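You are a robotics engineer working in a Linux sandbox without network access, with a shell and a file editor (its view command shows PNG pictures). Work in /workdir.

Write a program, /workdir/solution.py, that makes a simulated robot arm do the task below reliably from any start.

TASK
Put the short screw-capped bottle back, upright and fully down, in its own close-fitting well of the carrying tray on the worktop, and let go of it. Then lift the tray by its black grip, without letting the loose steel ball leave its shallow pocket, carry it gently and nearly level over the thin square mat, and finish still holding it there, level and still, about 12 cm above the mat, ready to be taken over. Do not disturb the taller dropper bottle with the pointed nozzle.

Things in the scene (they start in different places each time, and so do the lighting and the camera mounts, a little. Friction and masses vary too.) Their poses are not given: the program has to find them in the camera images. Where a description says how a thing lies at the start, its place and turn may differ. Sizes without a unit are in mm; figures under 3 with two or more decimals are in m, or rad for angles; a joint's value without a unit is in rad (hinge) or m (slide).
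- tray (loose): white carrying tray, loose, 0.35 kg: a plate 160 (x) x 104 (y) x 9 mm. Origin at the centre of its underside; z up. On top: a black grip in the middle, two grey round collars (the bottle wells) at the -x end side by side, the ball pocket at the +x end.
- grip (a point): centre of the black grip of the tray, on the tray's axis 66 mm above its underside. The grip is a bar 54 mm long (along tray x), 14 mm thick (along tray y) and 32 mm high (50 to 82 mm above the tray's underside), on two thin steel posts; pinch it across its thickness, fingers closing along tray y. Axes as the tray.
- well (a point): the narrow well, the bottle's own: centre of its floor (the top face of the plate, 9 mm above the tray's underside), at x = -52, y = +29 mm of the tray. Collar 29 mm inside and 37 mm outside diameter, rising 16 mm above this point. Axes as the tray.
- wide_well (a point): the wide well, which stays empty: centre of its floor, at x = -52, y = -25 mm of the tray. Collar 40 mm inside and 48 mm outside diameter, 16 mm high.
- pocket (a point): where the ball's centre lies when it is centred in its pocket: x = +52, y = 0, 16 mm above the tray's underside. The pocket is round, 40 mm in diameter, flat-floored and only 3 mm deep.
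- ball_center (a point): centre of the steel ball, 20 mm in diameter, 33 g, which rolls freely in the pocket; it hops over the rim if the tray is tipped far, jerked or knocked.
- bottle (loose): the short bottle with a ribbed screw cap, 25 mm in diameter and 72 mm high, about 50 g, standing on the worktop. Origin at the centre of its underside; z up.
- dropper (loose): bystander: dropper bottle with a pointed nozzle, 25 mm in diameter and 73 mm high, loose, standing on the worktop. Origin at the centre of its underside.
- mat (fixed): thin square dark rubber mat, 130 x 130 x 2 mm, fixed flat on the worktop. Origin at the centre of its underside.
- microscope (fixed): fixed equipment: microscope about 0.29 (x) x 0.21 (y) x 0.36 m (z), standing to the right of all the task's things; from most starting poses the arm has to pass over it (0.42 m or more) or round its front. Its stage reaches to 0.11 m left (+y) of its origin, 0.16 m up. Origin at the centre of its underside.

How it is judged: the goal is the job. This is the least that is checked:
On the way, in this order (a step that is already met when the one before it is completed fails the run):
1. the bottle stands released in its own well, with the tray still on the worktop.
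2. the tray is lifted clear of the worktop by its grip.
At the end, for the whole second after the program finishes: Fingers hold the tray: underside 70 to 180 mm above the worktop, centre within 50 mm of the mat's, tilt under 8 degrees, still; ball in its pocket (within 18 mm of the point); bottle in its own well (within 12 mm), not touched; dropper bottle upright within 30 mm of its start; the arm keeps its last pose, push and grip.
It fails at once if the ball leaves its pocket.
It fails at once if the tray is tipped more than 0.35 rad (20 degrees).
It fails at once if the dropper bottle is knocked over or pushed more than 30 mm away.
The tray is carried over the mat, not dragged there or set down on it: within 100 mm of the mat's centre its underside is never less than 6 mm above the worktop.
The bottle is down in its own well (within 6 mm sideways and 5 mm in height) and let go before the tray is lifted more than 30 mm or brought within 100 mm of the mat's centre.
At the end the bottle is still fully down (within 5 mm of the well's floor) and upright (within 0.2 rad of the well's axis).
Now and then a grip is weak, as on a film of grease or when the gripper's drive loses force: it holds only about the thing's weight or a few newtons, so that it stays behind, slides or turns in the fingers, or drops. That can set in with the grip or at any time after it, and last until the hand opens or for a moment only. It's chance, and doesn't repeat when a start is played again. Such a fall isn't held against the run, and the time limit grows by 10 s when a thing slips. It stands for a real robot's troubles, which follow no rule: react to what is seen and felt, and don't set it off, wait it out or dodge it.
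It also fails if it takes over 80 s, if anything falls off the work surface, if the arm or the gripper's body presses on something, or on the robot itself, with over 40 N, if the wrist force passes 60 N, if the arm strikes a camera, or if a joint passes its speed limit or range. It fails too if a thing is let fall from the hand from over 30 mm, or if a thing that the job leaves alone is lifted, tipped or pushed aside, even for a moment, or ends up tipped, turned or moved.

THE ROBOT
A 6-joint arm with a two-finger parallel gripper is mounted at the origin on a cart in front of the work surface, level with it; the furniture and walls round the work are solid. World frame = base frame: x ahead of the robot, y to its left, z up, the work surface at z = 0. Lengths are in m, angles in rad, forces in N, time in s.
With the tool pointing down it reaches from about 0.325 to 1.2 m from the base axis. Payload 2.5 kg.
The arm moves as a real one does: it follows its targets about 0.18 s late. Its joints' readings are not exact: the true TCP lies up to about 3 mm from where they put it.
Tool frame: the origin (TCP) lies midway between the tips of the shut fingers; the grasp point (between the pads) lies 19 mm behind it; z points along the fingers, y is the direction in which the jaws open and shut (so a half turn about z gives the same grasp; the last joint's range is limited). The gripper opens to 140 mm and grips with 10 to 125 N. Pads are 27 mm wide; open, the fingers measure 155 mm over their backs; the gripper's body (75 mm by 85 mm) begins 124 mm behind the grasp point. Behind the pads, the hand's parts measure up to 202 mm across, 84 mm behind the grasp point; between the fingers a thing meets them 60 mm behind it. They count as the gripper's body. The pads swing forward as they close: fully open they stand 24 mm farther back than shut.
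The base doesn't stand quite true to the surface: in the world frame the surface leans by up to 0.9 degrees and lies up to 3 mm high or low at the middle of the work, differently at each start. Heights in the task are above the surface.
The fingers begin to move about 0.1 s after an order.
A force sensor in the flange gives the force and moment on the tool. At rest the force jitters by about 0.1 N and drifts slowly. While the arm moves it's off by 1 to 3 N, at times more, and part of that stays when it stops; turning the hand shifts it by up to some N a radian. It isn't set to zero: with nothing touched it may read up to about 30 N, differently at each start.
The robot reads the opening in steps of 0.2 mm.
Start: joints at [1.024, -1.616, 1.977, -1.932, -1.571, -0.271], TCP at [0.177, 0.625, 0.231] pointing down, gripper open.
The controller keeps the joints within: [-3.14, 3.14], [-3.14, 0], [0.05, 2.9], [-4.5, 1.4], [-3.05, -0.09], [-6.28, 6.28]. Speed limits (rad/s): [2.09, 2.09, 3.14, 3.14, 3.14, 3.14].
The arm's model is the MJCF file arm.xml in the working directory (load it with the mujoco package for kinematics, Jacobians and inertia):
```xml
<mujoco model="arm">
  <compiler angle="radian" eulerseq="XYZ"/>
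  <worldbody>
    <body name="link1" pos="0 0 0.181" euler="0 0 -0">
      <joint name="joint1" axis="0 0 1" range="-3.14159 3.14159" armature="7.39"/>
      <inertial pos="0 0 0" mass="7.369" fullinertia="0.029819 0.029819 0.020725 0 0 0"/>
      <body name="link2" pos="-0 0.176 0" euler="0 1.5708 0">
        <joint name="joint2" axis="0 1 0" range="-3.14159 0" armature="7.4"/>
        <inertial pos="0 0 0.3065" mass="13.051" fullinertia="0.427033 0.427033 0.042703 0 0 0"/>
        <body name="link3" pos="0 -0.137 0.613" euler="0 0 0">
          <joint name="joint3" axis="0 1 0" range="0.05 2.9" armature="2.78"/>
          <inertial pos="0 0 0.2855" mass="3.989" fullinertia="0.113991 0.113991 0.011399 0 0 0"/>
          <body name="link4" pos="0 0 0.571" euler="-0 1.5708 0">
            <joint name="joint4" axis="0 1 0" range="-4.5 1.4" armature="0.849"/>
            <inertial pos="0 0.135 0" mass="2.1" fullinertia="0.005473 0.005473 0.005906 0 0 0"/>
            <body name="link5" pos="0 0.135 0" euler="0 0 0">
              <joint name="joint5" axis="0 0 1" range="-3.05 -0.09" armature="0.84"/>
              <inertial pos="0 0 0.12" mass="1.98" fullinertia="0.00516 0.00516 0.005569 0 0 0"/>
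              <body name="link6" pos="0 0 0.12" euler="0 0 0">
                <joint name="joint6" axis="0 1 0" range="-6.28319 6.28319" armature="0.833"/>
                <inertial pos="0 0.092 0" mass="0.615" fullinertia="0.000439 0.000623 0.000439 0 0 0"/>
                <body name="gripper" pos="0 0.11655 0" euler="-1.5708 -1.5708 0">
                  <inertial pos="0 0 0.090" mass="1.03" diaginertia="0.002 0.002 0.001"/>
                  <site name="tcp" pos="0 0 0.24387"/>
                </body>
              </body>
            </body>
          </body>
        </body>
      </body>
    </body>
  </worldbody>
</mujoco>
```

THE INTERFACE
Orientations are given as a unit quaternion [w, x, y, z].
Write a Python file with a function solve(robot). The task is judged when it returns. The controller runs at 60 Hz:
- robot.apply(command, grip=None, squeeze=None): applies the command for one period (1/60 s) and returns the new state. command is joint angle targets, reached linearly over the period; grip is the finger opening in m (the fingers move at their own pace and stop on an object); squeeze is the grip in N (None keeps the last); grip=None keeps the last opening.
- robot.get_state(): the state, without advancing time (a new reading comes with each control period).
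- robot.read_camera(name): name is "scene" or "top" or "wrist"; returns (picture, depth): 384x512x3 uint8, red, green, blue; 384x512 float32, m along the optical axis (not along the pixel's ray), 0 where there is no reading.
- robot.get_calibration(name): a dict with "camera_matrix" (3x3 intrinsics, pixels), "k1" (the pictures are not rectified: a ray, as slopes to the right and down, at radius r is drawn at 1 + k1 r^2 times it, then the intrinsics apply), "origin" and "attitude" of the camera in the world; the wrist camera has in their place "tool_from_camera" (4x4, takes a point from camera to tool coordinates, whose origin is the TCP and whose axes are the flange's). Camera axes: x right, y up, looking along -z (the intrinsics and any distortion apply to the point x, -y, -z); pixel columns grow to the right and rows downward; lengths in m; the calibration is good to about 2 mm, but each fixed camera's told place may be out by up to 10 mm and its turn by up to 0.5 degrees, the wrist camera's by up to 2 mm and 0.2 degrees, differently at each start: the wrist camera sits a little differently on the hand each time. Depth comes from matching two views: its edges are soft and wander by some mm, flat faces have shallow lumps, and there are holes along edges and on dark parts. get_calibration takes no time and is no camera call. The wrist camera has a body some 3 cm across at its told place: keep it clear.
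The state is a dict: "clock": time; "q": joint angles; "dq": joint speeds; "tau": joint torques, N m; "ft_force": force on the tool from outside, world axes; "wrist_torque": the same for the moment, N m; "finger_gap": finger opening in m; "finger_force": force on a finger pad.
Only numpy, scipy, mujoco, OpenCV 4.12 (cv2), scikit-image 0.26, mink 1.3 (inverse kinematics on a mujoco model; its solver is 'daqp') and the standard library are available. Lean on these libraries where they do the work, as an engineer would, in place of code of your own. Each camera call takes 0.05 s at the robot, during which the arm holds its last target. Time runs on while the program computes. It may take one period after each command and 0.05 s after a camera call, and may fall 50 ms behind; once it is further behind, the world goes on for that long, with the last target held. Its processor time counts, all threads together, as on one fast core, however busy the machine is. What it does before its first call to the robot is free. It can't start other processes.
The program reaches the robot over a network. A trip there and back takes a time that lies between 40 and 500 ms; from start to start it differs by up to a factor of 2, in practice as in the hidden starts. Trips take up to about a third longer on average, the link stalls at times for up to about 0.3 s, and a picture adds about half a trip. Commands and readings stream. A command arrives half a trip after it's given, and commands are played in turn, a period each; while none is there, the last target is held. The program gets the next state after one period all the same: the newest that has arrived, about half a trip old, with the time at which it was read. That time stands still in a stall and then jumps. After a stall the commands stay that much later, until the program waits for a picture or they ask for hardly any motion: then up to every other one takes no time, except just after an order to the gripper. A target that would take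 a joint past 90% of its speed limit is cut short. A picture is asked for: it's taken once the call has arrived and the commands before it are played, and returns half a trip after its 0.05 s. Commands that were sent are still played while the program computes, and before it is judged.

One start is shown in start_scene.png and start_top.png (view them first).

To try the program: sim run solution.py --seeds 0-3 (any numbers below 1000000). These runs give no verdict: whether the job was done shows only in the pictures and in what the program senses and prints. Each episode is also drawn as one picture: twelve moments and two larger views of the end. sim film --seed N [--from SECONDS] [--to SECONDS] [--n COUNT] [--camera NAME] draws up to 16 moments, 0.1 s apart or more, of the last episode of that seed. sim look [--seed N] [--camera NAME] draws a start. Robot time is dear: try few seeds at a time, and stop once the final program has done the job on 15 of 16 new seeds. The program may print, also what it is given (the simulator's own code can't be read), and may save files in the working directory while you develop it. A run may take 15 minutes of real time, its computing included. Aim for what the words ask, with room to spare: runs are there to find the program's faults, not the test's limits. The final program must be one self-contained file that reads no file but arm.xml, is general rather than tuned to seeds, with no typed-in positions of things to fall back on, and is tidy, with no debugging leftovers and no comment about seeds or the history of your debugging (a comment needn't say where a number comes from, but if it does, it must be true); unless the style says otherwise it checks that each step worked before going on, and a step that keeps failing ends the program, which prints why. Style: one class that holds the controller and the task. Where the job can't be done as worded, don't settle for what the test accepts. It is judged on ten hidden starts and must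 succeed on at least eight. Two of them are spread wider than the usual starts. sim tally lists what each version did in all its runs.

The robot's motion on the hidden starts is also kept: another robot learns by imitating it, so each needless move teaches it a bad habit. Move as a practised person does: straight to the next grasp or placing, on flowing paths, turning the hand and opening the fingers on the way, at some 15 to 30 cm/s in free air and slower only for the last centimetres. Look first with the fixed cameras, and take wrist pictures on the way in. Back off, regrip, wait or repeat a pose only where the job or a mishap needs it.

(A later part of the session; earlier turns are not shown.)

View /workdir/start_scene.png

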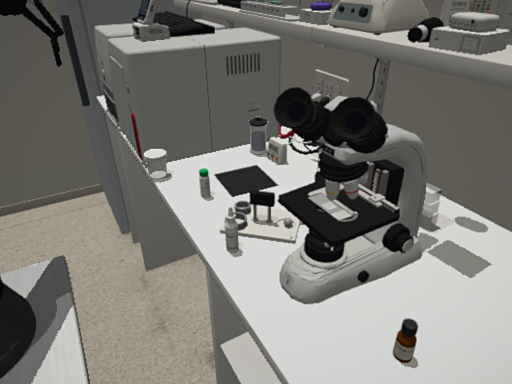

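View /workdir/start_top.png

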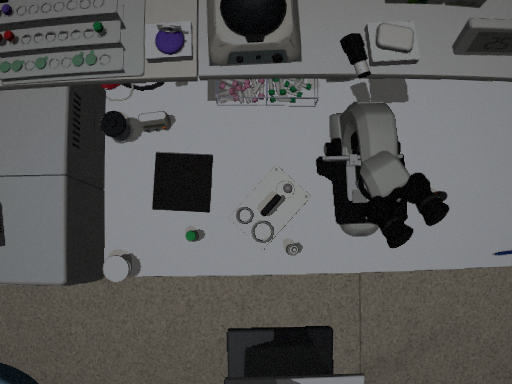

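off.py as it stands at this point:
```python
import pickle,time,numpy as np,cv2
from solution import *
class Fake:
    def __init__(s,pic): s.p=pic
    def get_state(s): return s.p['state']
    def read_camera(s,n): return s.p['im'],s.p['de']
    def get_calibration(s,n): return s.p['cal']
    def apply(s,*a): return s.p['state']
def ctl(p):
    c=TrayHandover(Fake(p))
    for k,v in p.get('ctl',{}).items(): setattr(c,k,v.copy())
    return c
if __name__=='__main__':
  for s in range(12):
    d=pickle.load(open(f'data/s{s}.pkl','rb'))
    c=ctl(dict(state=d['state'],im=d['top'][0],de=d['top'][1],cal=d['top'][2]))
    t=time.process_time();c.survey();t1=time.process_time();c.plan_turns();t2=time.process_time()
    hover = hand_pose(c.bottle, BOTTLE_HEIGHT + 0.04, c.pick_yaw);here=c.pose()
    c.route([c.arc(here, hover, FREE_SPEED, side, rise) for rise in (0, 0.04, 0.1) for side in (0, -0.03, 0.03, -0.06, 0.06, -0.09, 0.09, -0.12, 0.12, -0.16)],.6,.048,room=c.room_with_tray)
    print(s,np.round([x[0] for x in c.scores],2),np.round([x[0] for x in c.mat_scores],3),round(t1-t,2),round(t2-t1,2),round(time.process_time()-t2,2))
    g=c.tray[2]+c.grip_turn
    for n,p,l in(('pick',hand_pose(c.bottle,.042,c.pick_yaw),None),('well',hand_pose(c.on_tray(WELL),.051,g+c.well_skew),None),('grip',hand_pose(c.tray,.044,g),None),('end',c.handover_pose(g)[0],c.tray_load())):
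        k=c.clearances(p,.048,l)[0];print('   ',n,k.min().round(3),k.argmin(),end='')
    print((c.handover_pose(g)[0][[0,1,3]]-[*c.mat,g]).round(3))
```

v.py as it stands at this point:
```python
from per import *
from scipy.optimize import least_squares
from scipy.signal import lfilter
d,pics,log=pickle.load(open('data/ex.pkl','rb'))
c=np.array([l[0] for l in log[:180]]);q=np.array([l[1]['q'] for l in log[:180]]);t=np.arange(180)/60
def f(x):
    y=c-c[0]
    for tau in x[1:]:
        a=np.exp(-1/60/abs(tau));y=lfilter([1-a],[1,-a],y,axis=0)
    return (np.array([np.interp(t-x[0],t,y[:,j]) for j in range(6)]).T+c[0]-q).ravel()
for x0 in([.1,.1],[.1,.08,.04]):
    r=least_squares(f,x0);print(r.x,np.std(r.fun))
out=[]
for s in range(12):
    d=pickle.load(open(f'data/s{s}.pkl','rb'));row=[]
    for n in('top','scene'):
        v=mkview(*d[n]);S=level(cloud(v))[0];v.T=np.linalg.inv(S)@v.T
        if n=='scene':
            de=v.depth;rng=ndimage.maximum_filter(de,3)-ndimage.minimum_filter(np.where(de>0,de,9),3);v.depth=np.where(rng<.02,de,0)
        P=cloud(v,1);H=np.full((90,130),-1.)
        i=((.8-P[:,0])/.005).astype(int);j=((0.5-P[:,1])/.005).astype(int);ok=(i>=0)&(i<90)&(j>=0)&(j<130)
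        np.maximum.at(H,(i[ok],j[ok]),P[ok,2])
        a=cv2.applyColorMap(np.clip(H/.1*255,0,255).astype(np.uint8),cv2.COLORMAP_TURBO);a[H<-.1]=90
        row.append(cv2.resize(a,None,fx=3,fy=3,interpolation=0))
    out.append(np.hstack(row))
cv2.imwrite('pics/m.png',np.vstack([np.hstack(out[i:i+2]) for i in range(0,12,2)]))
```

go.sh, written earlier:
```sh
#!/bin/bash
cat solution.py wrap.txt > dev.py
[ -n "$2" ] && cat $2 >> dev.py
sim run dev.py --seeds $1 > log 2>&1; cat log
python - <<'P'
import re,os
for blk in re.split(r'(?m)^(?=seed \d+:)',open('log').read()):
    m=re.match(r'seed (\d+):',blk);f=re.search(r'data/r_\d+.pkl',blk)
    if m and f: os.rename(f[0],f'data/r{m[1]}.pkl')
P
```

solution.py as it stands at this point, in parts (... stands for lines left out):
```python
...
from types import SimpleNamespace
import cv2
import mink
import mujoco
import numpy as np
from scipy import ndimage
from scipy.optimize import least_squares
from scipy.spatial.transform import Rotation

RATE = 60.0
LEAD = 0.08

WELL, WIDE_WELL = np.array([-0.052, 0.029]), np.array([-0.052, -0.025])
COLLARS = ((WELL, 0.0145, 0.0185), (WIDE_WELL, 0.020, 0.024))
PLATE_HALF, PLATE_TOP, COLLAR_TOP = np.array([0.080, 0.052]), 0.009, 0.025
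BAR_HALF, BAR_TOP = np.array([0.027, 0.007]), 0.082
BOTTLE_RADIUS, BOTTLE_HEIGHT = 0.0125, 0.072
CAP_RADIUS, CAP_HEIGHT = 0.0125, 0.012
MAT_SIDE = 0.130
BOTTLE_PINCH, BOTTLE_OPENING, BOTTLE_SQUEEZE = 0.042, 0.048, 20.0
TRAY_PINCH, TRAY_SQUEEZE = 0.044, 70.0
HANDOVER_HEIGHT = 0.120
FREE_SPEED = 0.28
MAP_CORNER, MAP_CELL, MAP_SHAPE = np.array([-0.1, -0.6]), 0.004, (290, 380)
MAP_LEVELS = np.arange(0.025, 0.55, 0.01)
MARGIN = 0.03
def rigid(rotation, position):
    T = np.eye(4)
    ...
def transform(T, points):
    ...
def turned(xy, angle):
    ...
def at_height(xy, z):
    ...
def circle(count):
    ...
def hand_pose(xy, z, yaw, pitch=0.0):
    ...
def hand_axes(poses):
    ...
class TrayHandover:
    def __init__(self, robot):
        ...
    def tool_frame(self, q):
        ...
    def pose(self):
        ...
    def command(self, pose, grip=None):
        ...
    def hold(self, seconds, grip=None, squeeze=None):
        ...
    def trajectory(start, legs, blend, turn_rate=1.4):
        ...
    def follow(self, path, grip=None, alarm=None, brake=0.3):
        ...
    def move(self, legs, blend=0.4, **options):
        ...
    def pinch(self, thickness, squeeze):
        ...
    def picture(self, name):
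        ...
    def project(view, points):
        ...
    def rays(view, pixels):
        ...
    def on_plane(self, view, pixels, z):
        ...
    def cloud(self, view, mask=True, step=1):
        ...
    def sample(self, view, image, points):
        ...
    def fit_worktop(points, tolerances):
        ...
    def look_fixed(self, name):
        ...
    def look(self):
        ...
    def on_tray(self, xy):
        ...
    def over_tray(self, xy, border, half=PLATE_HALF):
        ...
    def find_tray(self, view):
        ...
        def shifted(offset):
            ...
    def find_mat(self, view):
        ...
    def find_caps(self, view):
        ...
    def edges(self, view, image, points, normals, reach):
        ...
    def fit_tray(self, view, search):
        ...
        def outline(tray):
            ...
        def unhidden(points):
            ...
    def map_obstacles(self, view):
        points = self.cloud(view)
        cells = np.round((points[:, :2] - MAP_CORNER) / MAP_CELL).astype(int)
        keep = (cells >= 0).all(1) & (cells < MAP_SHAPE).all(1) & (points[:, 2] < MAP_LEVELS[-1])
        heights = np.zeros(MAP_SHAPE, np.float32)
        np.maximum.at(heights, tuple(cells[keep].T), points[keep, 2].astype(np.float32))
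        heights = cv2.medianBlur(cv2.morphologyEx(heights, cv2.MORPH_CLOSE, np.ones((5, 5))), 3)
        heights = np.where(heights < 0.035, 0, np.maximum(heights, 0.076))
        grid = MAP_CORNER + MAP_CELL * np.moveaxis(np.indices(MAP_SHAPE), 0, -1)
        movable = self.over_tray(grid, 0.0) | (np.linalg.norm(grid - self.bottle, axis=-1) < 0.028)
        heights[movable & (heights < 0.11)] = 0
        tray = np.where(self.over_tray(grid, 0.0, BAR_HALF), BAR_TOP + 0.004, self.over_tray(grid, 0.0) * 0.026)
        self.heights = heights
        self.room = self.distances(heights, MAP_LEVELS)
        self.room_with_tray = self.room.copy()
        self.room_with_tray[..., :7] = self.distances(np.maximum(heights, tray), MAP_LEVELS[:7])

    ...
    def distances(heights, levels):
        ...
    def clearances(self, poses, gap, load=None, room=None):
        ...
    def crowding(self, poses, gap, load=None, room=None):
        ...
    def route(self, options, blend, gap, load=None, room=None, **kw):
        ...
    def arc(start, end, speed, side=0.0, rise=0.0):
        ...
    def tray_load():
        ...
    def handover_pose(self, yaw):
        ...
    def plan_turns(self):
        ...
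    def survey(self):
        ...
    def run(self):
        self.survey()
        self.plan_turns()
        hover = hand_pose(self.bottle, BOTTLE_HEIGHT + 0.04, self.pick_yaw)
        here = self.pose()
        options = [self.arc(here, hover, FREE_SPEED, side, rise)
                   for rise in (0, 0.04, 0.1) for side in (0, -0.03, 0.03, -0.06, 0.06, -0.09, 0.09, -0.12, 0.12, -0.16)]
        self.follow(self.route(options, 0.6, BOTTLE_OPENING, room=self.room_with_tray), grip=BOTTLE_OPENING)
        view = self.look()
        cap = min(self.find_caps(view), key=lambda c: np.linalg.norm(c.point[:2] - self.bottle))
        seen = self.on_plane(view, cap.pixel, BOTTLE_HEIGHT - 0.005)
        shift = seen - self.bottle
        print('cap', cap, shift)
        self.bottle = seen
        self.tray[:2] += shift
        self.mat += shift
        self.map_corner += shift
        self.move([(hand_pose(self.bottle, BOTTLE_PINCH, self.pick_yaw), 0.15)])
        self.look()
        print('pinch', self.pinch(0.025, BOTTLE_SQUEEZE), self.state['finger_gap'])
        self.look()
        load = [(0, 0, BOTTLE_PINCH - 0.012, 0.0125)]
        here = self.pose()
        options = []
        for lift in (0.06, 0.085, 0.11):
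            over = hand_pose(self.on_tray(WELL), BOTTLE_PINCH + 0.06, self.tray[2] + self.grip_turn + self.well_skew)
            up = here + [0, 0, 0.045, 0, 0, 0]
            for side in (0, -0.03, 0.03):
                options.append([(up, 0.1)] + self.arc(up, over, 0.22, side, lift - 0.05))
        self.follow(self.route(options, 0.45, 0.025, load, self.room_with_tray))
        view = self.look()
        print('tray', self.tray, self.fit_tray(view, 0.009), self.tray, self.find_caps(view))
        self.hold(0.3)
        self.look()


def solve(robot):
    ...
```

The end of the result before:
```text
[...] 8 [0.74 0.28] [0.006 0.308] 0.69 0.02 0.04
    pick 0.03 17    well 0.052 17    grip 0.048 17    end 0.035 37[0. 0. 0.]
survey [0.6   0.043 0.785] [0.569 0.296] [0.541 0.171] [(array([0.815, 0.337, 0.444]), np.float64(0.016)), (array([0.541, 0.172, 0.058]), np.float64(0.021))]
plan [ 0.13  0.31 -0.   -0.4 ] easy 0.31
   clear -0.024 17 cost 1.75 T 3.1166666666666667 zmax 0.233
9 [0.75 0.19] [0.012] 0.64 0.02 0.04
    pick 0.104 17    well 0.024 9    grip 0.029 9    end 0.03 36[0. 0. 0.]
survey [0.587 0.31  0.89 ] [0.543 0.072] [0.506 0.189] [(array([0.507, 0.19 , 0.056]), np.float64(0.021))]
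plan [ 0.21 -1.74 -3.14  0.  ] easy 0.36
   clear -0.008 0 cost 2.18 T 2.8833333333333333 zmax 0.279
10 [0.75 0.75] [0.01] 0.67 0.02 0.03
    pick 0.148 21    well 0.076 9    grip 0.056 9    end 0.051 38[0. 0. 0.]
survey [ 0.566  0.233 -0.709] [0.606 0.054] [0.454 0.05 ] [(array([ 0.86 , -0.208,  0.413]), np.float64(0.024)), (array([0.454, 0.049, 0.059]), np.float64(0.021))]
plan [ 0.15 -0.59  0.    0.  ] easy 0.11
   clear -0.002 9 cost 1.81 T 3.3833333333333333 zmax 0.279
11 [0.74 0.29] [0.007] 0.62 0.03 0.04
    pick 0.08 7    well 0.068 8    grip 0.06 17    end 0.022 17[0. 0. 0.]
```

```bash
cd /workdir; cat > v.py <<'E'
from off import *
import cProfile,pstats
out=[]
for s in (5,9,10,11):
    d=pickle.load(open(f'data/s{s}.pkl','rb'))
    c=ctl(dict(state=d['state'],im=d['top'][0],de=d['top'][1],cal=d['top'][2]))
    pr=cProfile.Profile();pr.runcall(c.survey)
    H=c.heights[::-1,::-1]
    a=cv2.applyColorMap(np.clip(H/.5*255,0,255).astype(np.uint8),cv2.COLORMAP_TURBO)
    a=cv2.resize(a,None,fx=2,fy=2,interpolation=0)
    cv2.circle(a,tuple(int(x) for x in (2*(np.array(MAP_SHAPE)-(c.bottle-MAP_CORNER)/MAP_CELL)-1)[::-1]),6,(0,255,0))
    out.append(a)
pstats.Stats(pr).sort_stats('cumtime').print_stats(14)
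cv2.imwrite('pics/m.png',np.vstack([np.hstack(out[:2]),np.hstack(out[2:])]))
E
python v.py | tail -22
```

View /workdir/pics/m.png

```text
         13866 function calls (13853 primitive calls) in 0.326 seconds

   Ordered by: cumulative time
   List reduced from 232 to 14 due to restriction <14>

   ncalls  tottime  percall  cumtime  percall filename:lineno(function)
        1    0.000    0.000    0.326    0.326 /workdir/solution.py:454(survey)
        1    0.014    0.014    0.188    0.188 /workdir/solution.py:354(map_obstacles)
        2    0.010    0.005    0.111    0.055 /workdir/solution.py:371(distances)
        1    0.009    0.009    0.090    0.090 /workdir/solution.py:223(find_tray)
       60    0.058    0.001    0.058    0.001 {distanceTransform}
       17    0.025    0.001    0.053    0.003 /workdir/solution.py:165(rays)
        4    0.008    0.002    0.051    0.013 /workdir/solution.py:176(cloud)
       96    0.001    0.000    0.049    0.001 /workdir/solution.py:232(shifted)
       96    0.045    0.000    0.045    0.000 {warpAffine}
      248    0.043    0.000    0.043    0.000 {method 'reduce' of 'numpy.ufunc' objects}
      128    0.000    0.000    0.026    0.000 {method 'sum' of 'numpy.ndarray' objects}
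        1    0.001    0.001    0.018    0.018 /workdir/solution.py:197(look_fixed)
```

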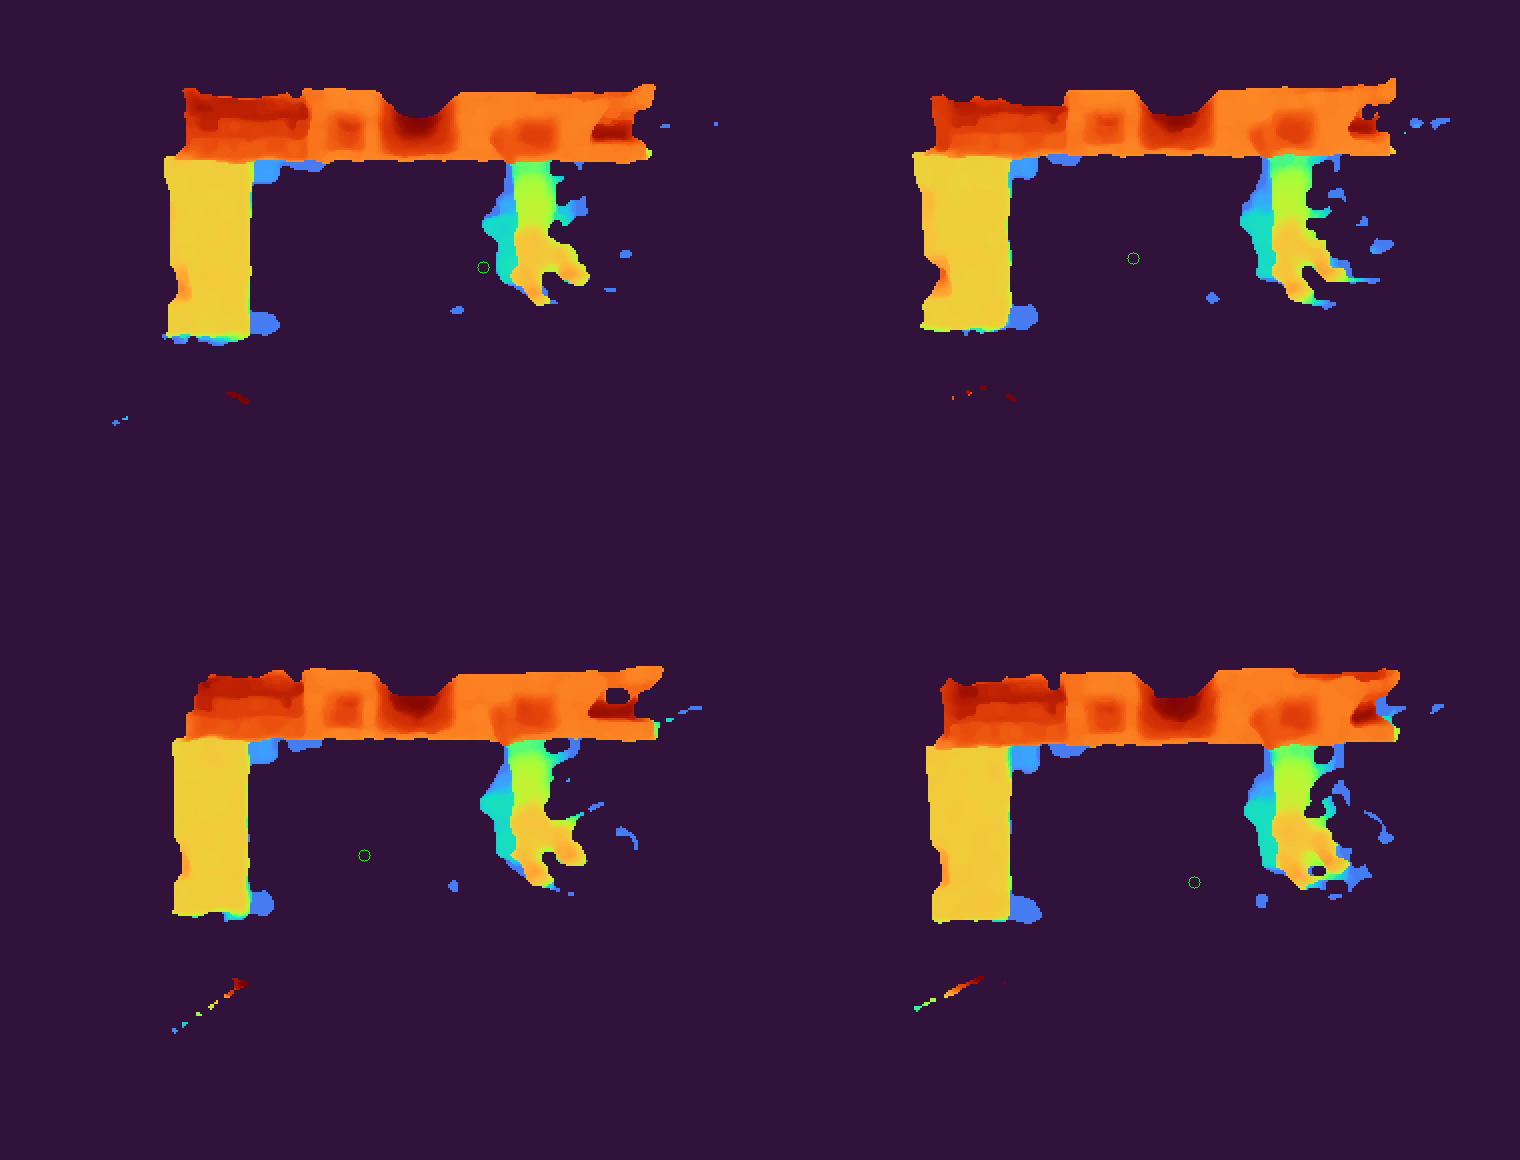

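```bash
cd /workdir; python - <<'E'
s=open('solution.py').read()
s=s.replace("""        points = self.cloud(view)
        cells =""","""        points = self.cloud(view)
        sight = points - view.frame[:3, 3]
        sight /= np.linalg.norm(sight, axis=1, keepdims=True)
        self.arm.update(self.target)
        links = self.arm.data.xpos[-4:] - view.frame[:3, 3]
        points = points[((links ** 2).sum(1) - (sight @ links.T) ** 2 > 0.1 ** 2).all(1)]
        cells =""")
s=s.replace("RATE = 60.0","cv2.setNumThreads(1)\n\nRATE = 60.0")
s=s.replace("hover = hand_pose(self.bottle, BOTTLE_HEIGHT + 0.04, self.pick_yaw)","hover = hand_pose(self.bottle - turned([0.012, 0], self.pick_yaw), BOTTLE_HEIGHT + 0.055, self.pick_yaw)")
open('solution.py','w').write(s)
E
python off.py | grep -E "clear|^[0-9]"; ./go.sh 0-1
```

```text
   clear 0.06 1 cost 0.58 T 2.7 zmax 0.231
0 [0.75 0.75] [0.007] 0.8 0.03 0.01
   clear 0.044 9 cost 0.59 T 2.716666666666667 zmax 0.231
1 [0.73 0.73] [0.01] 0.7 0.03 0.01
   clear 0.057 0 cost 0.7 T 3.1 zmax 0.231
2 [0.73 0.26] [0.01] 0.69 0.02 0.01
   clear 0.053 7 cost 0.7 T 3.1333333333333333 zmax 0.231
3 [0.75 0.75] [0.01  0.301] 0.66 0.02 0.01
   clear 0.051 17 cost 0.58 T 2.7 zmax 0.231
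4 [0.75 0.17] [0.008 0.305] 0.69 0.02 0.01
   clear 0.011 12 cost 1.43 T 3.4 zmax 0.233
5 [0.74 0.17] [0.009] 0.69 0.03 0.04
   clear 0.045 0 cost 0.68 T 3.033333333333333 zmax 0.231
6 [0.75 0.1 ] [0.011] 0.69 0.02 0.01
   clear 0.054 9 cost 0.59 T 2.7333333333333334 zmax 0.231
7 [0.75 0.75] [0.007] 0.64 0.03 0.01
   clear 0.034 17 cost 0.71 T 3.15 zmax 0.231
8 [0.74 0.28] [0.006 0.308] 0.78 0.02 0.01
   clear 0.046 17 cost 0.6 T 2.7666666666666666 zmax 0.231
9 [0.75 0.19] [0.012] 0.69 0.02 0.01
   clear 0.04 8 cost 0.58 T 2.783333333333333 zmax 0.231
10 [0.75 0.75] [0.01] 0.64 0.02 0.02
   clear 0.061 17 cost 0.65 T 2.95 zmax 0.231
11 [0.74 0.29] [0.007] 0.64 0.02 0.01
seed 0: ran (9.28 s, 0.26 s of it while the program computed)
  peaks (forces smoothed over 0.04 s; joint_speed as a share of its limit): {'wrist_N': 2.07, 'joint_speed': 0.32}
  printed:
    survey [ 0.588  0.219 -0.629] [0.614 0.022] [0.428 0.116] [(array([ 0.87 , -0.204,  0.411]), np.float64(0.02)), (array([0.427, 0.116, 0.063]), np.float64(0.021))]
    plan [ 0.38 -0.61  0.    0.  ] easy 0.27
       clear 0.07 17 cost 0.57 T 2.65 zmax 0.231
    cap namespace(pixel=array([280.40502793, 193.42458101]), point=array([0.42010085, 0.11429025, 0.07261864]), size=np.float64(0.02194667852675689)) [-0.00901723 -0.00178291]
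    pinch True 0.023232
       clear 0.023 18 cost 0.27 T 1.9166666666666667 zmax 0.105
    tray [ 0.57859627  0.21724708 -0.62879629] True [ 0.57759037  0.21974062 -0.63769075] [namespace(pixel=array([281.52052786, 227.25219941]), point=array([0.55486924, 0.26880237, 0.12683215]), size=np.float64(0.022555279898764758))]
    end 7.9417 data/r_213467203796.pkl
seed 1: ran (9.13 s, 0.21 s of it while the program computed)
  peaks (forces smoothed over 0.04 s; joint_speed as a share of its limit): {'wrist_N': 2.27, 'joint_speed': 0.31}
  printed:
    survey [0.587 0.062 1.571] [0.473 0.298] [0.472 0.136] [(array([0.472, 0.136, 0.055]), np.float64(0.021))]
    plan [ 0.15  1.5  -0.    0.  ] easy 0.28
       clear 0.048 9 cost 0.59 T 2.75 zmax 0.231
    cap namespace(pixel=array([277.98058252, 204.2184466 ]), point=array([0.47362495, 0.11937292, 0.07282384]), size=np.float64(0.016926743962510843)) [ 0.00235954 -0.0183607 ]
    pinch True 0.023232
       clear 0.024 18 cost 0.22 T 1.7 zmax 0.105
    tray [0.58941767 0.04356318 1.57079633] True [0.59056694 0.04599496 1.6002418 ] [namespace(pixel=array([279.40387722, 227.45234249]), point=array([ 0.55904567, -0.00311404,  0.13306259]), size=np.float64(0.02076638933638518))]
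    end 7.7917 data/r_213465825567.pkl
seed 0 drawn, picture: /workdir/pics/film_19_0.png
seed 1 drawn, picture: /workdir/pics/film_19_1.png
2 run
```

```bash
cd /workdir; cat > v.py <<'E'
from off import *
rows=[]
for s in (0,1):
    pics,log=pickle.load(open(f'data/r{s}.pkl','rb'));row=[];row2=[]
    for p in pics[1:5]:
        c=ctl(p);v=c.look()
        print(s,p['i'],(c.tool_frame(p['state']['q'])-c.tool_frame(log[p['i']-1][0]))[:3,3].round(4),c.surface[:3,2].round(4),(np.linalg.inv(c.surface)@[.5,.1,0,1])[2].round(4))
        x0,y0=205,140;k=3
        a=cv2.resize((255*(p['im'][y0:y0+130,x0:x0+140,::-1]/255.)**.7).astype(np.uint8),None,fx=k,fy=k,interpolation=cv2.INTER_CUBIC)
        if p is pics[4]:
            c.fit_tray(v,.009);print(c.tray,len(c.fit.res),np.std(c.fit.res),c.fit.x,c.fit.score)
            for u,r in zip(c.project(v,c.fit.pts),c.fit.res): cv2.circle(a,tuple(np.round((u-[x0,y0]+.5)*k-.5).astype(int).tolist()),1,(0,255,255) if abs(r)<.0007 else (0,0,255),-1)
        de=p['de'][y0:y0+130,x0:x0+140]
        b=cv2.applyColorMap(np.clip((de-.17)/.2*255,0,255).astype(np.uint8),cv2.COLORMAP_TURBO);b[de==0]=0
        row.append(a);row2.append(cv2.resize(b,None,fx=k,fy=k,interpolation=0))
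    rows+=[np.hstack(row),np.hstack(row2)]
    c=ctl(pics[5]);v=c.look();c.fit_tray(v,.009);print(c.tray)
    i=pics[2]['i']
    print([(round(l[2]['finger_gap']*1e3,1),round(l[2]['finger_force'],1)) for l in log[i:i+40]])
cv2.imwrite('pics/m.png',np.vstack(rows))
E
python v.py
```

View /workdir/pics/m.png

```text
0 163 [-0.      0.0001  0.    ] [ 0.006  -0.0129  0.9999] -0.0009
0 226 [-0.      0.      0.0001] [ 0.0059 -0.0133  0.9999] -0.001
0 257 [ 0.0001 -0.      0.0001] [ 0.0055 -0.0132  0.9999] -0.0012
0 376 [-0.0002 -0.0001 -0.    ] [ 0.0059 -0.0114  0.9999] -0.0011
[ 0.57759037  0.21974062 -0.63769075] 127 0.000647353825986892 [-0.0001778  -0.00013241 -0.00235472 -0.00014756] 0.22028446
[ 0.57729127  0.21956057 -0.63774442]
[(48.0, 0.0), (48.0, 0.0), (48.0, 0.0), (48.0, 0.0), (48.0, 0.0), (48.0, 0.0), (48.0, 0.0), (48.0, 0.0), (48.0, 0.0), (48.0, 0.0), (48.0, 0.0), (45.6, 0.0), (42.1, 0.0), (38.0, 0.0), (34.0, 0.0), (31.9, 0.0), (31.3, 0.0), (31.2, 0.0), (30.6, 0.0), (29.7, 0.0), (28.9, 0.0), (27.8, 0.0), (26.8, 0.0), (25.9, 0.2), (24.8, 0.2), (23.9, 4.9), (23.2, 15.2), (22.9, 19.5), (22.9, 19.5), (22.9, 19.5), (22.9, 19.5), (22.9, 19.5), (22.9, 19.5), (22.9, 19.5), (22.9, 19.5), (22.9, 19.5), (22.9, 19.5), (22.9, 19.5), (22.9, 19.5), (22.9, 19.5)]
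1 169 [-0.0001  0.0001  0.    ] [0.0198 0.0023 0.9998] 0.0009
1 233 [-0.      0.      0.0001] [0.0195 0.0024 0.9998] 0.0009
1 264 [0.0001 0.     0.0001] [0.0198 0.003  0.9998] 0.0006
1 370 [-0.0002  0.0001 -0.0001] [0.0186 0.0018 0.9998] 0.0005
[0.59056694 0.04599496 1.6002418 ] 134 0.0007719932252407382 [ 4.80801028e-04 -2.21813030e-04 -4.17475287e-03  4.45418370e-05] 0.2506485
[0.59089441 0.04605111 1.5910889 ]
[(48.0, 0.0), (48.0, 0.0), (48.0, 0.0), (48.0, 0.0), (48.0, 0.0), (48.0, 0.0), (48.0, 0.0), (48.0, 0.0), (48.0, 0.0), (48.0, 0.0), (48.0, 0.0), (45.6, 0.0), (42.1, 0.0), (38.0, 0.0), (34.0, 0.0), (31.9, 0.0), (31.3, 0.0), (31.2, 0.0), (30.6, 0.0), (29.7, 0.0), (28.9, 0.3), (27.8, 0.3), (26.8, 0.2), (25.9, 0.3), (24.8, 0.2), (23.9, 4.9), (23.2, 15.2), (22.9, 19.5), (22.9, 19.5), (22.9, 19.5), (22.9, 19.5), (22.9, 19.5), (22.9, 19.5), (22.9, 19.5), (22.9, 19.5), (22.9, 19.5), (22.9, 19.5), (22.9, 19.5), (22.9, 19.5), (22.9, 19.5)]
```

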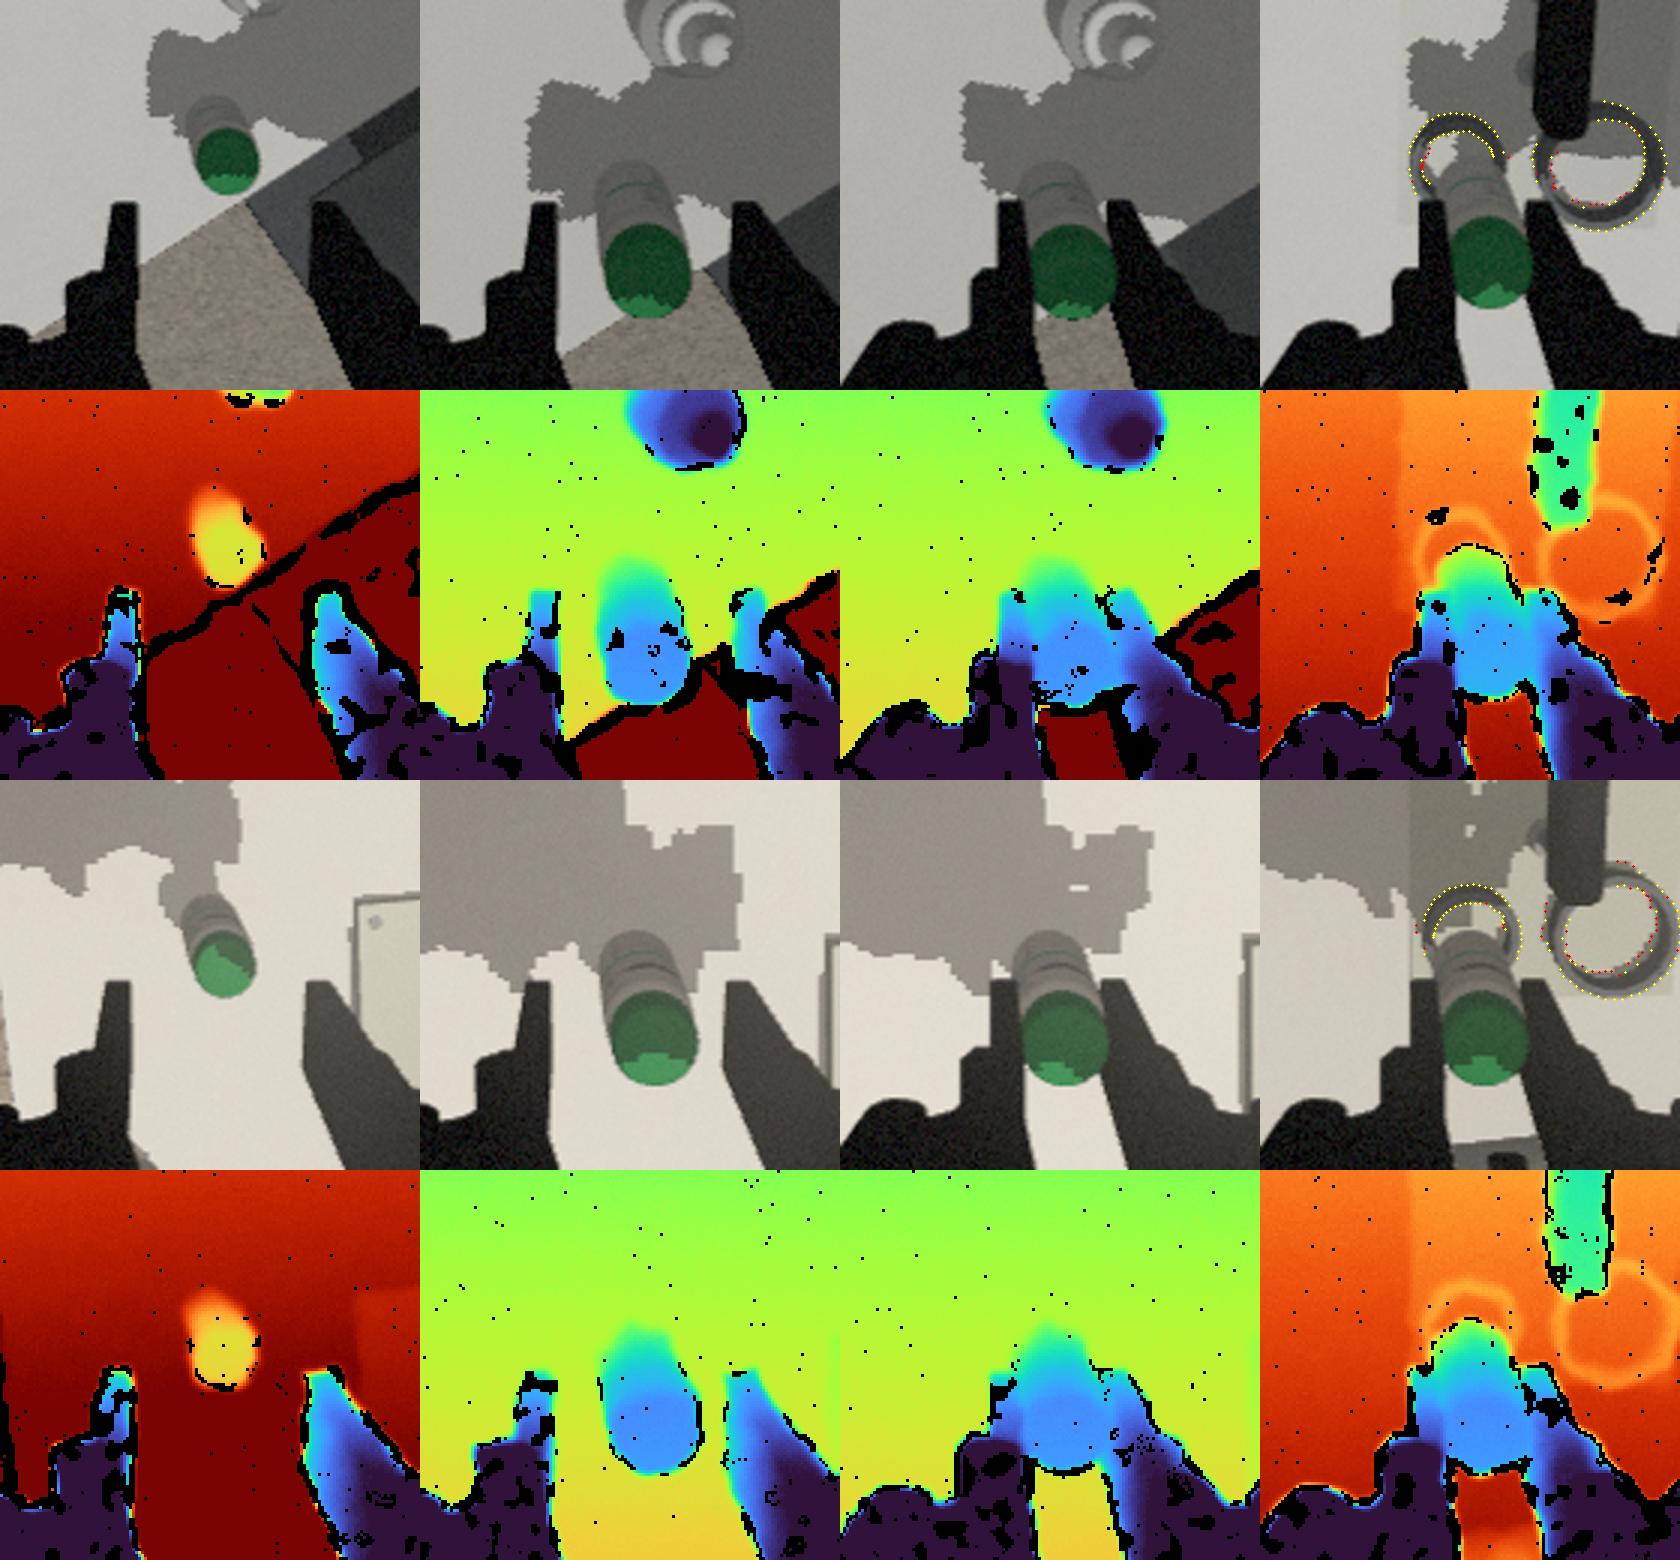

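```bash
cd /workdir; cat > v.py <<'E'
from off import *
rows=[]
for s in (0,1):
    pics,log=pickle.load(open(f'data/r{s}.pkl','rb'));row=[]
    print([(i,round(log[i][2]['finger_gap']*1e3,1),round(log[i][2]['finger_force'],1)) for i in range(pics[3]['i'],len(log),3)])
    p=pics[4];c=ctl(p);v=c.look();c.fit_tray(v,.009)
    for z,img in((.025,v.grey),):
        g=np.moveaxis(np.mgrid[-.018:-.086:-.000125,.056:-.056:-.000125],0,-1)
        o=c.sample(v,img,at_height(c.on_tray(g),z));o=(255*(o/o.max())**.7).astype(np.uint8)
        o=cv2.cvtColor(o,cv2.COLOR_GRAY2BGR);o2=o.copy()
        for cen,*rr in COLLARS:
            for r in rr:
                for zz,col in((COLLAR_TOP,(0,255,255)),(PLATE_TOP,(255,0,255))):
                    P=at_height(c.on_tray(cen+r*circle(90)),zz);xy=c.on_plane(v,c.project(v,P),z);l=turned(xy-c.tray[:2],-c.tray[2])
                    for a in l: cv2.circle(o2,(int((.056-a[1])/.000125),int((-.018-a[0])/.000125)),1,col,-1)
    rows.append(np.hstack([o,o2]))
cv2.imwrite('pics/m.png',np.vstack(rows))
E
python v.py
```

View /workdir/pics/m.png

```text
[(257, 22.9, 19.5), (260, 22.9, 19.5), (263, 22.9, 19.5), (266, 22.9, 19.5), (269, 22.9, 19.4), (272, 22.9, 19.5), (275, 22.9, 19.5), (278, 23.9, 4.0), (281, 24.1, 3.2), (284, 24.1, 2.7), (287, 22.2, 24.2), (290, 22.2, 24.2), (293, 22.2, 24.2), (296, 22.2, 24.2), (299, 22.2, 24.2), (302, 22.2, 24.2), (305, 22.2, 24.2), (308, 22.2, 24.2), (311, 22.2, 24.2), (314, 22.2, 24.2), (317, 22.2, 24.2), (320, 22.2, 24.2), (323, 22.2, 24.2), (326, 22.2, 24.2), (329, 22.2, 24.2), (332, 22.2, 24.2), (335, 22.2, 24.2), (338, 22.2, 24.2), (341, 22.2, 24.2), (344, 22.2, 24.2), (347, 22.2, 24.2), (350, 22.2, 24.2), (353, 22.2, 24.2), (356, 22.2, 24.2), (359, 22.2, 24.2), (362, 22.2, 24.2), (365, 22.2, 24.2), (368, 22.2, 24.2), (371, 22.2, 24.2), (374, 22.2, 24.2), (377, 22.2, 24.2), (380, 22.2, 24.2), (383, 22.2, 24.2), (386, 22.2, 24.2), (389, 22.2, 24.2), (392, 22.2, 24.2), (395, 22.2, 24.2)]
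[(264, 22.9, 19.5), (267, 22.9, 19.5), (270, 22.9, 19.5), (273, 22.9, 19.5), (276, 22.9, 19.5), (279, 22.9, 19.5), (282, 22.9, 19.5), (285, 22.9, 19.5), (288, 22.9, 19.5), (291, 22.9, 19.5), (294, 22.9, 19.5), (297, 22.9, 19.5), (300, 22.9, 19.5), (303, 22.9, 19.5), (306, 22.9, 19.5), (309, 22.9, 19.5), (312, 22.9, 19.5), (315, 22.9, 19.5), (318, 22.9, 19.5), (321, 22.9, 19.5), (324, 22.9, 19.5), (327, 22.9, 19.5), (330, 22.9, 19.5), (333, 22.9, 19.5), (336, 22.9, 19.5), (339, 22.9, 19.5), (342, 22.9, 19.5), (345, 22.9, 19.5), (348, 22.9, 19.5), (351, 22.9, 19.5), (354, 22.9, 19.5), (357, 22.9, 19.5), (360, 22.9, 19.5), (363, 22.9, 19.5), (366, 22.9, 19.5), (369, 22.9, 19.5), (372, 22.9, 19.5), (375, 22.9, 19.5), (378, 22.9, 19.5), (381, 22.9, 19.5), (384, 22.9, 19.5), (387, 22.9, 19.5), (390, 22.9, 19.5)]
```

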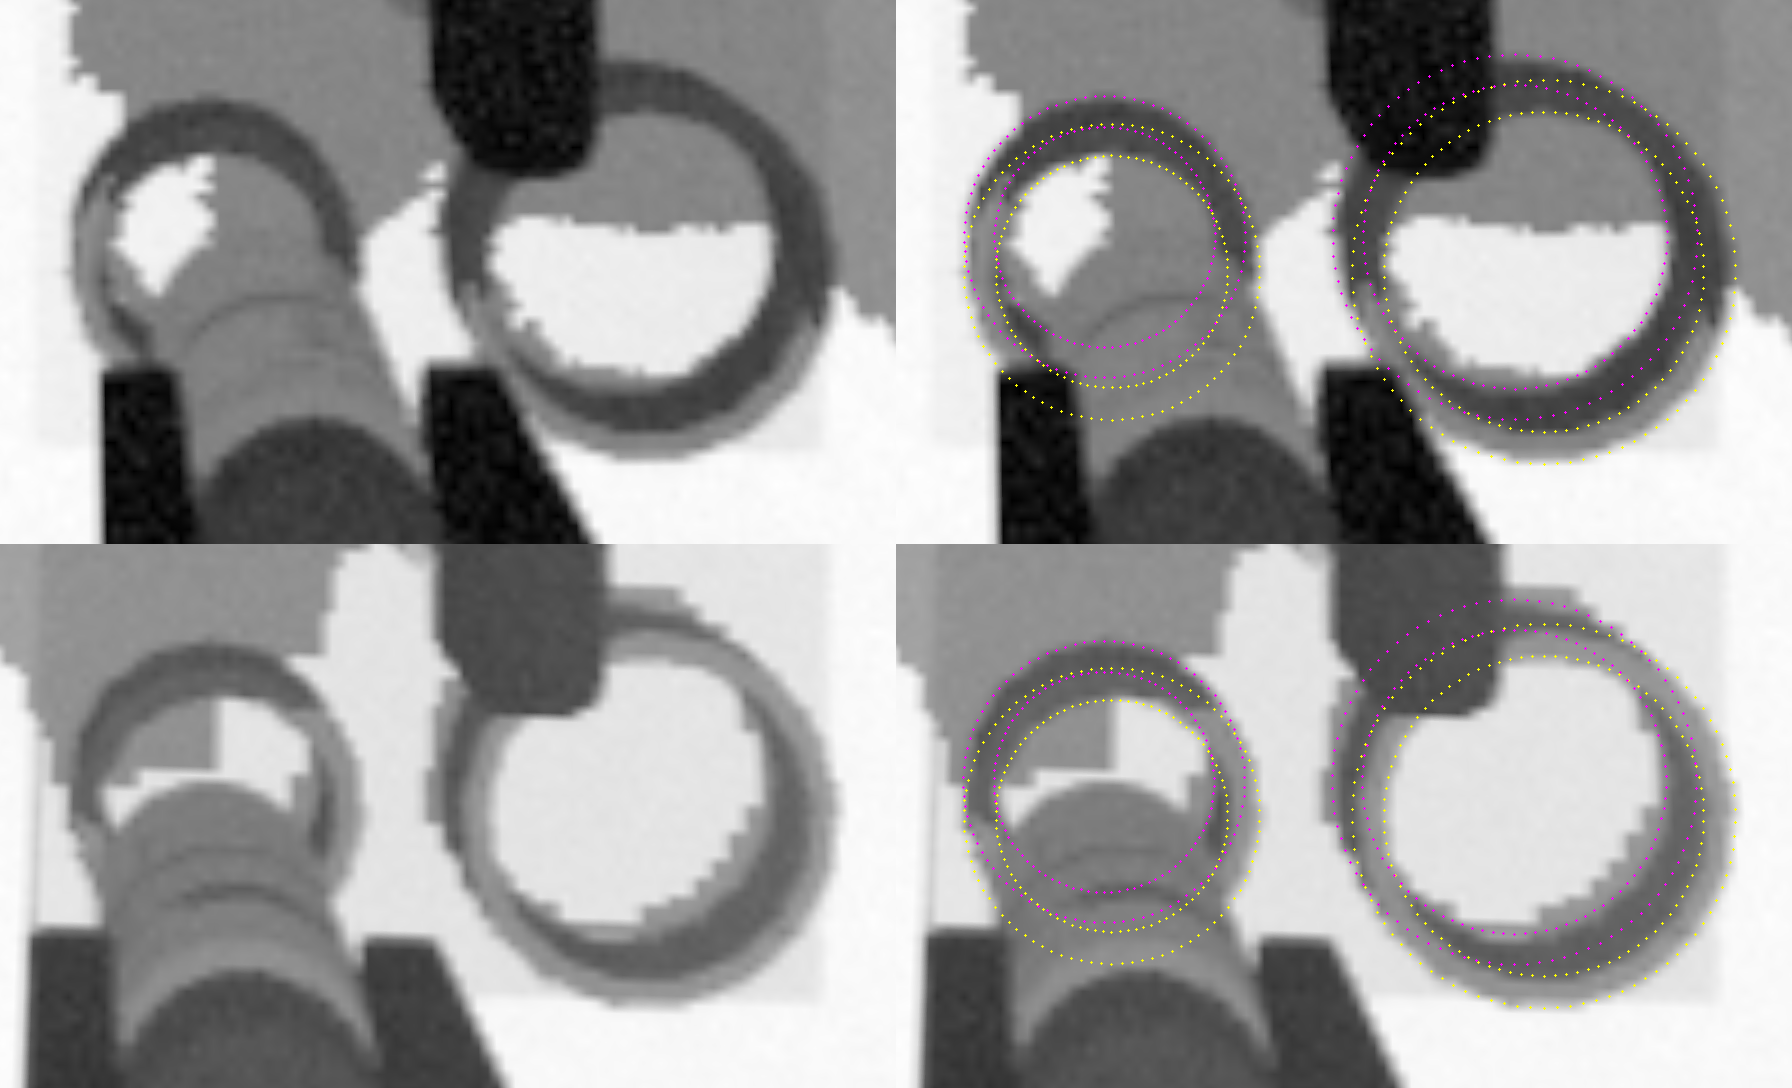

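```bash
cd /workdir; cat > v.py <<'E'
from off import *
import solution
np.set_printoptions(suppress=True,linewidth=200)
for s in (0,1):
    pics,log=pickle.load(open(f'data/r{s}.pkl','rb'))
    for p in pics[1:]:
        c=ctl(p);v=c.look()
        chroma=v.rgb[...,1]-(v.rgb[...,0]+v.rgb[...,2])/2
        v.green=chroma/(v.grey+10)*1.2
        cap=min(c.find_caps(v),key=lambda k:np.linalg.norm(k.point-v.tool[:3,3]))
        top=cap.point.copy();D=circle(40)
        x=np.r_[top[:2],.011,.01]
        P=c.cloud(v)
        for it in range(3):
            top[2]=np.median(P[(np.linalg.norm(P[:,:2]-x[:2],axis=1)<.006)&(abs(P[:,2]-top[2])<.01),2])
            near=((v.frame[:2,3]-x[:2]-x[2]*D)*D).sum(1)>0
            pts=at_height(x[:2]+x[2]*D,top[2]-near*x[3])
            off,st=c.edges(v,-chroma,pts,at_height(D,0.),.003)
            sl=((pts[:,:2]-v.frame[:2,3])*D).sum(1)/(v.frame[2,3]-pts[:,2])
            A=np.c_[D,np.ones(40),near*-sl]
            if it<2: A[:,3]=0
            g=st>2000
            f=least_squares(lambda y:A[g]@y-off[g],np.zeros(4),loss='cauchy',f_scale=.0004)
            x+=f.x
        Q=P-[*x[:2],top[2]];e=v.tool[:2,0]/np.linalg.norm(v.tool[:2,0]);Q[:,:2]=turned(Q[:,:2],-np.arctan2(e[1],e[0]))
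        w=Q[(abs(Q[:,1])<.005)&(abs(Q[:,0]-.012)<.01)]
        prof=[np.median(np.hypot(*w[abs(w[:,2]+d)<.004,:2].T)) if (abs(w[:,2]+d)<.004).any() else 0 for d in np.arange(.004,.08,.008)]
        t=Q[(np.hypot(*Q[:,:2].T)<.007)&(abs(Q[:,2])<.005)];sl=np.linalg.lstsq(np.c_[t[:,:2],np.ones(len(t))],t[:,2],rcond=None)[0]
        print(s,(x*1e3).round(1),round(top[2]*1e3,1),g.sum(),round(np.std(f.fun)*1e3,2),'tool',(transform(np.linalg.inv(v.tool),[*x[:2],top[2]])*1e3).round(1),(np.array(prof)*1e3).round(1),sl[:2].round(2))
E
python v.py
```

```text
0 [418.8 114.6  10.6  11.5] 72.6 40 0.29 tool [ 6.8  7.1 52.8] [ 9.  11.  11.6 11.6 11.7 12.1 12.7 13.  13.9 18.3] [-0.01 -0.01]
0 [419.3 114.4  10.6  11.2] 72.6 40 0.19 tool [  0.8  -0.2 -30.6] [ 8.8 10.  11.1 11.3 11.1 11.3 11.9 12.1 12.1 17.7] [-0.01  0.02]
0 [418.6 113.4  10.6  11.1] 72.6 40 0.25 tool [  0.6   1.1 -30.7] [ 8.5 10.3 11.2 11.2 10.9 11.1 11.6 11.6 12.9 17.4] [-0.  0.]
0 [552.6 269.9  10.2  13.8] 126.6 40 0.33 tool [  0.1   1.3 -24.3] [ 9.2 10.9 11.6 11.6 11.3 11.4 11.8 11.9 11.   9.3] [-0.01  0.02]
0 [552.9 269.9  10.4  13.2] 126.6 40 0.23 tool [  0.1   1.3 -24.3] [ 9.5 10.7 11.3 11.1 11.3 12.  12.4 12.4 11.3 10.1] [-0.02 -0.05]
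1 [475.8 120.8  10.3  14.8] 72.3 40 0.83 tool [-2.5  6.5 55.2] [ 9.1 10.4 11.2 11.6 11.6 11.6 11.6 11.6 14.3 16.9] [0.04 0.01]
1 [475.8 121.7  10.7  11.7] 72.7 40 0.2 tool [  4.3   1.4 -30.6] [ 8.7  9.6 11.3 11.8 12.1 12.3 12.4 12.3 12.9 16.8] [0.03 0.02]
1 [473.6 121.5  10.5  13.1] 72.5 40 0.21 tool [  4.   -0.9 -30.7] [ 9.3 10.8 12.  12.1 12.2 12.4 12.4 12.7 13.3 17. ] [ 0.03 -0.  ]
1 [559.5  -4.   10.5  12.3] 132.6 40 0.17 tool [  4.2  -0.9 -30.8] [ 8.7 10.2 11.6 11.8 12.  12.2 12.1 11.7 10.3  9.7] [ 0.02 -0.  ]
1 [559.5  -4.   10.6  11.9] 132.6 40 0.19 tool [  4.3  -0.9 -30.8] [ 9.1 10.6 11.7 12.1 12.2 11.9 11.4 11.2  9.9  8.8] [0.03 0.  ]
```

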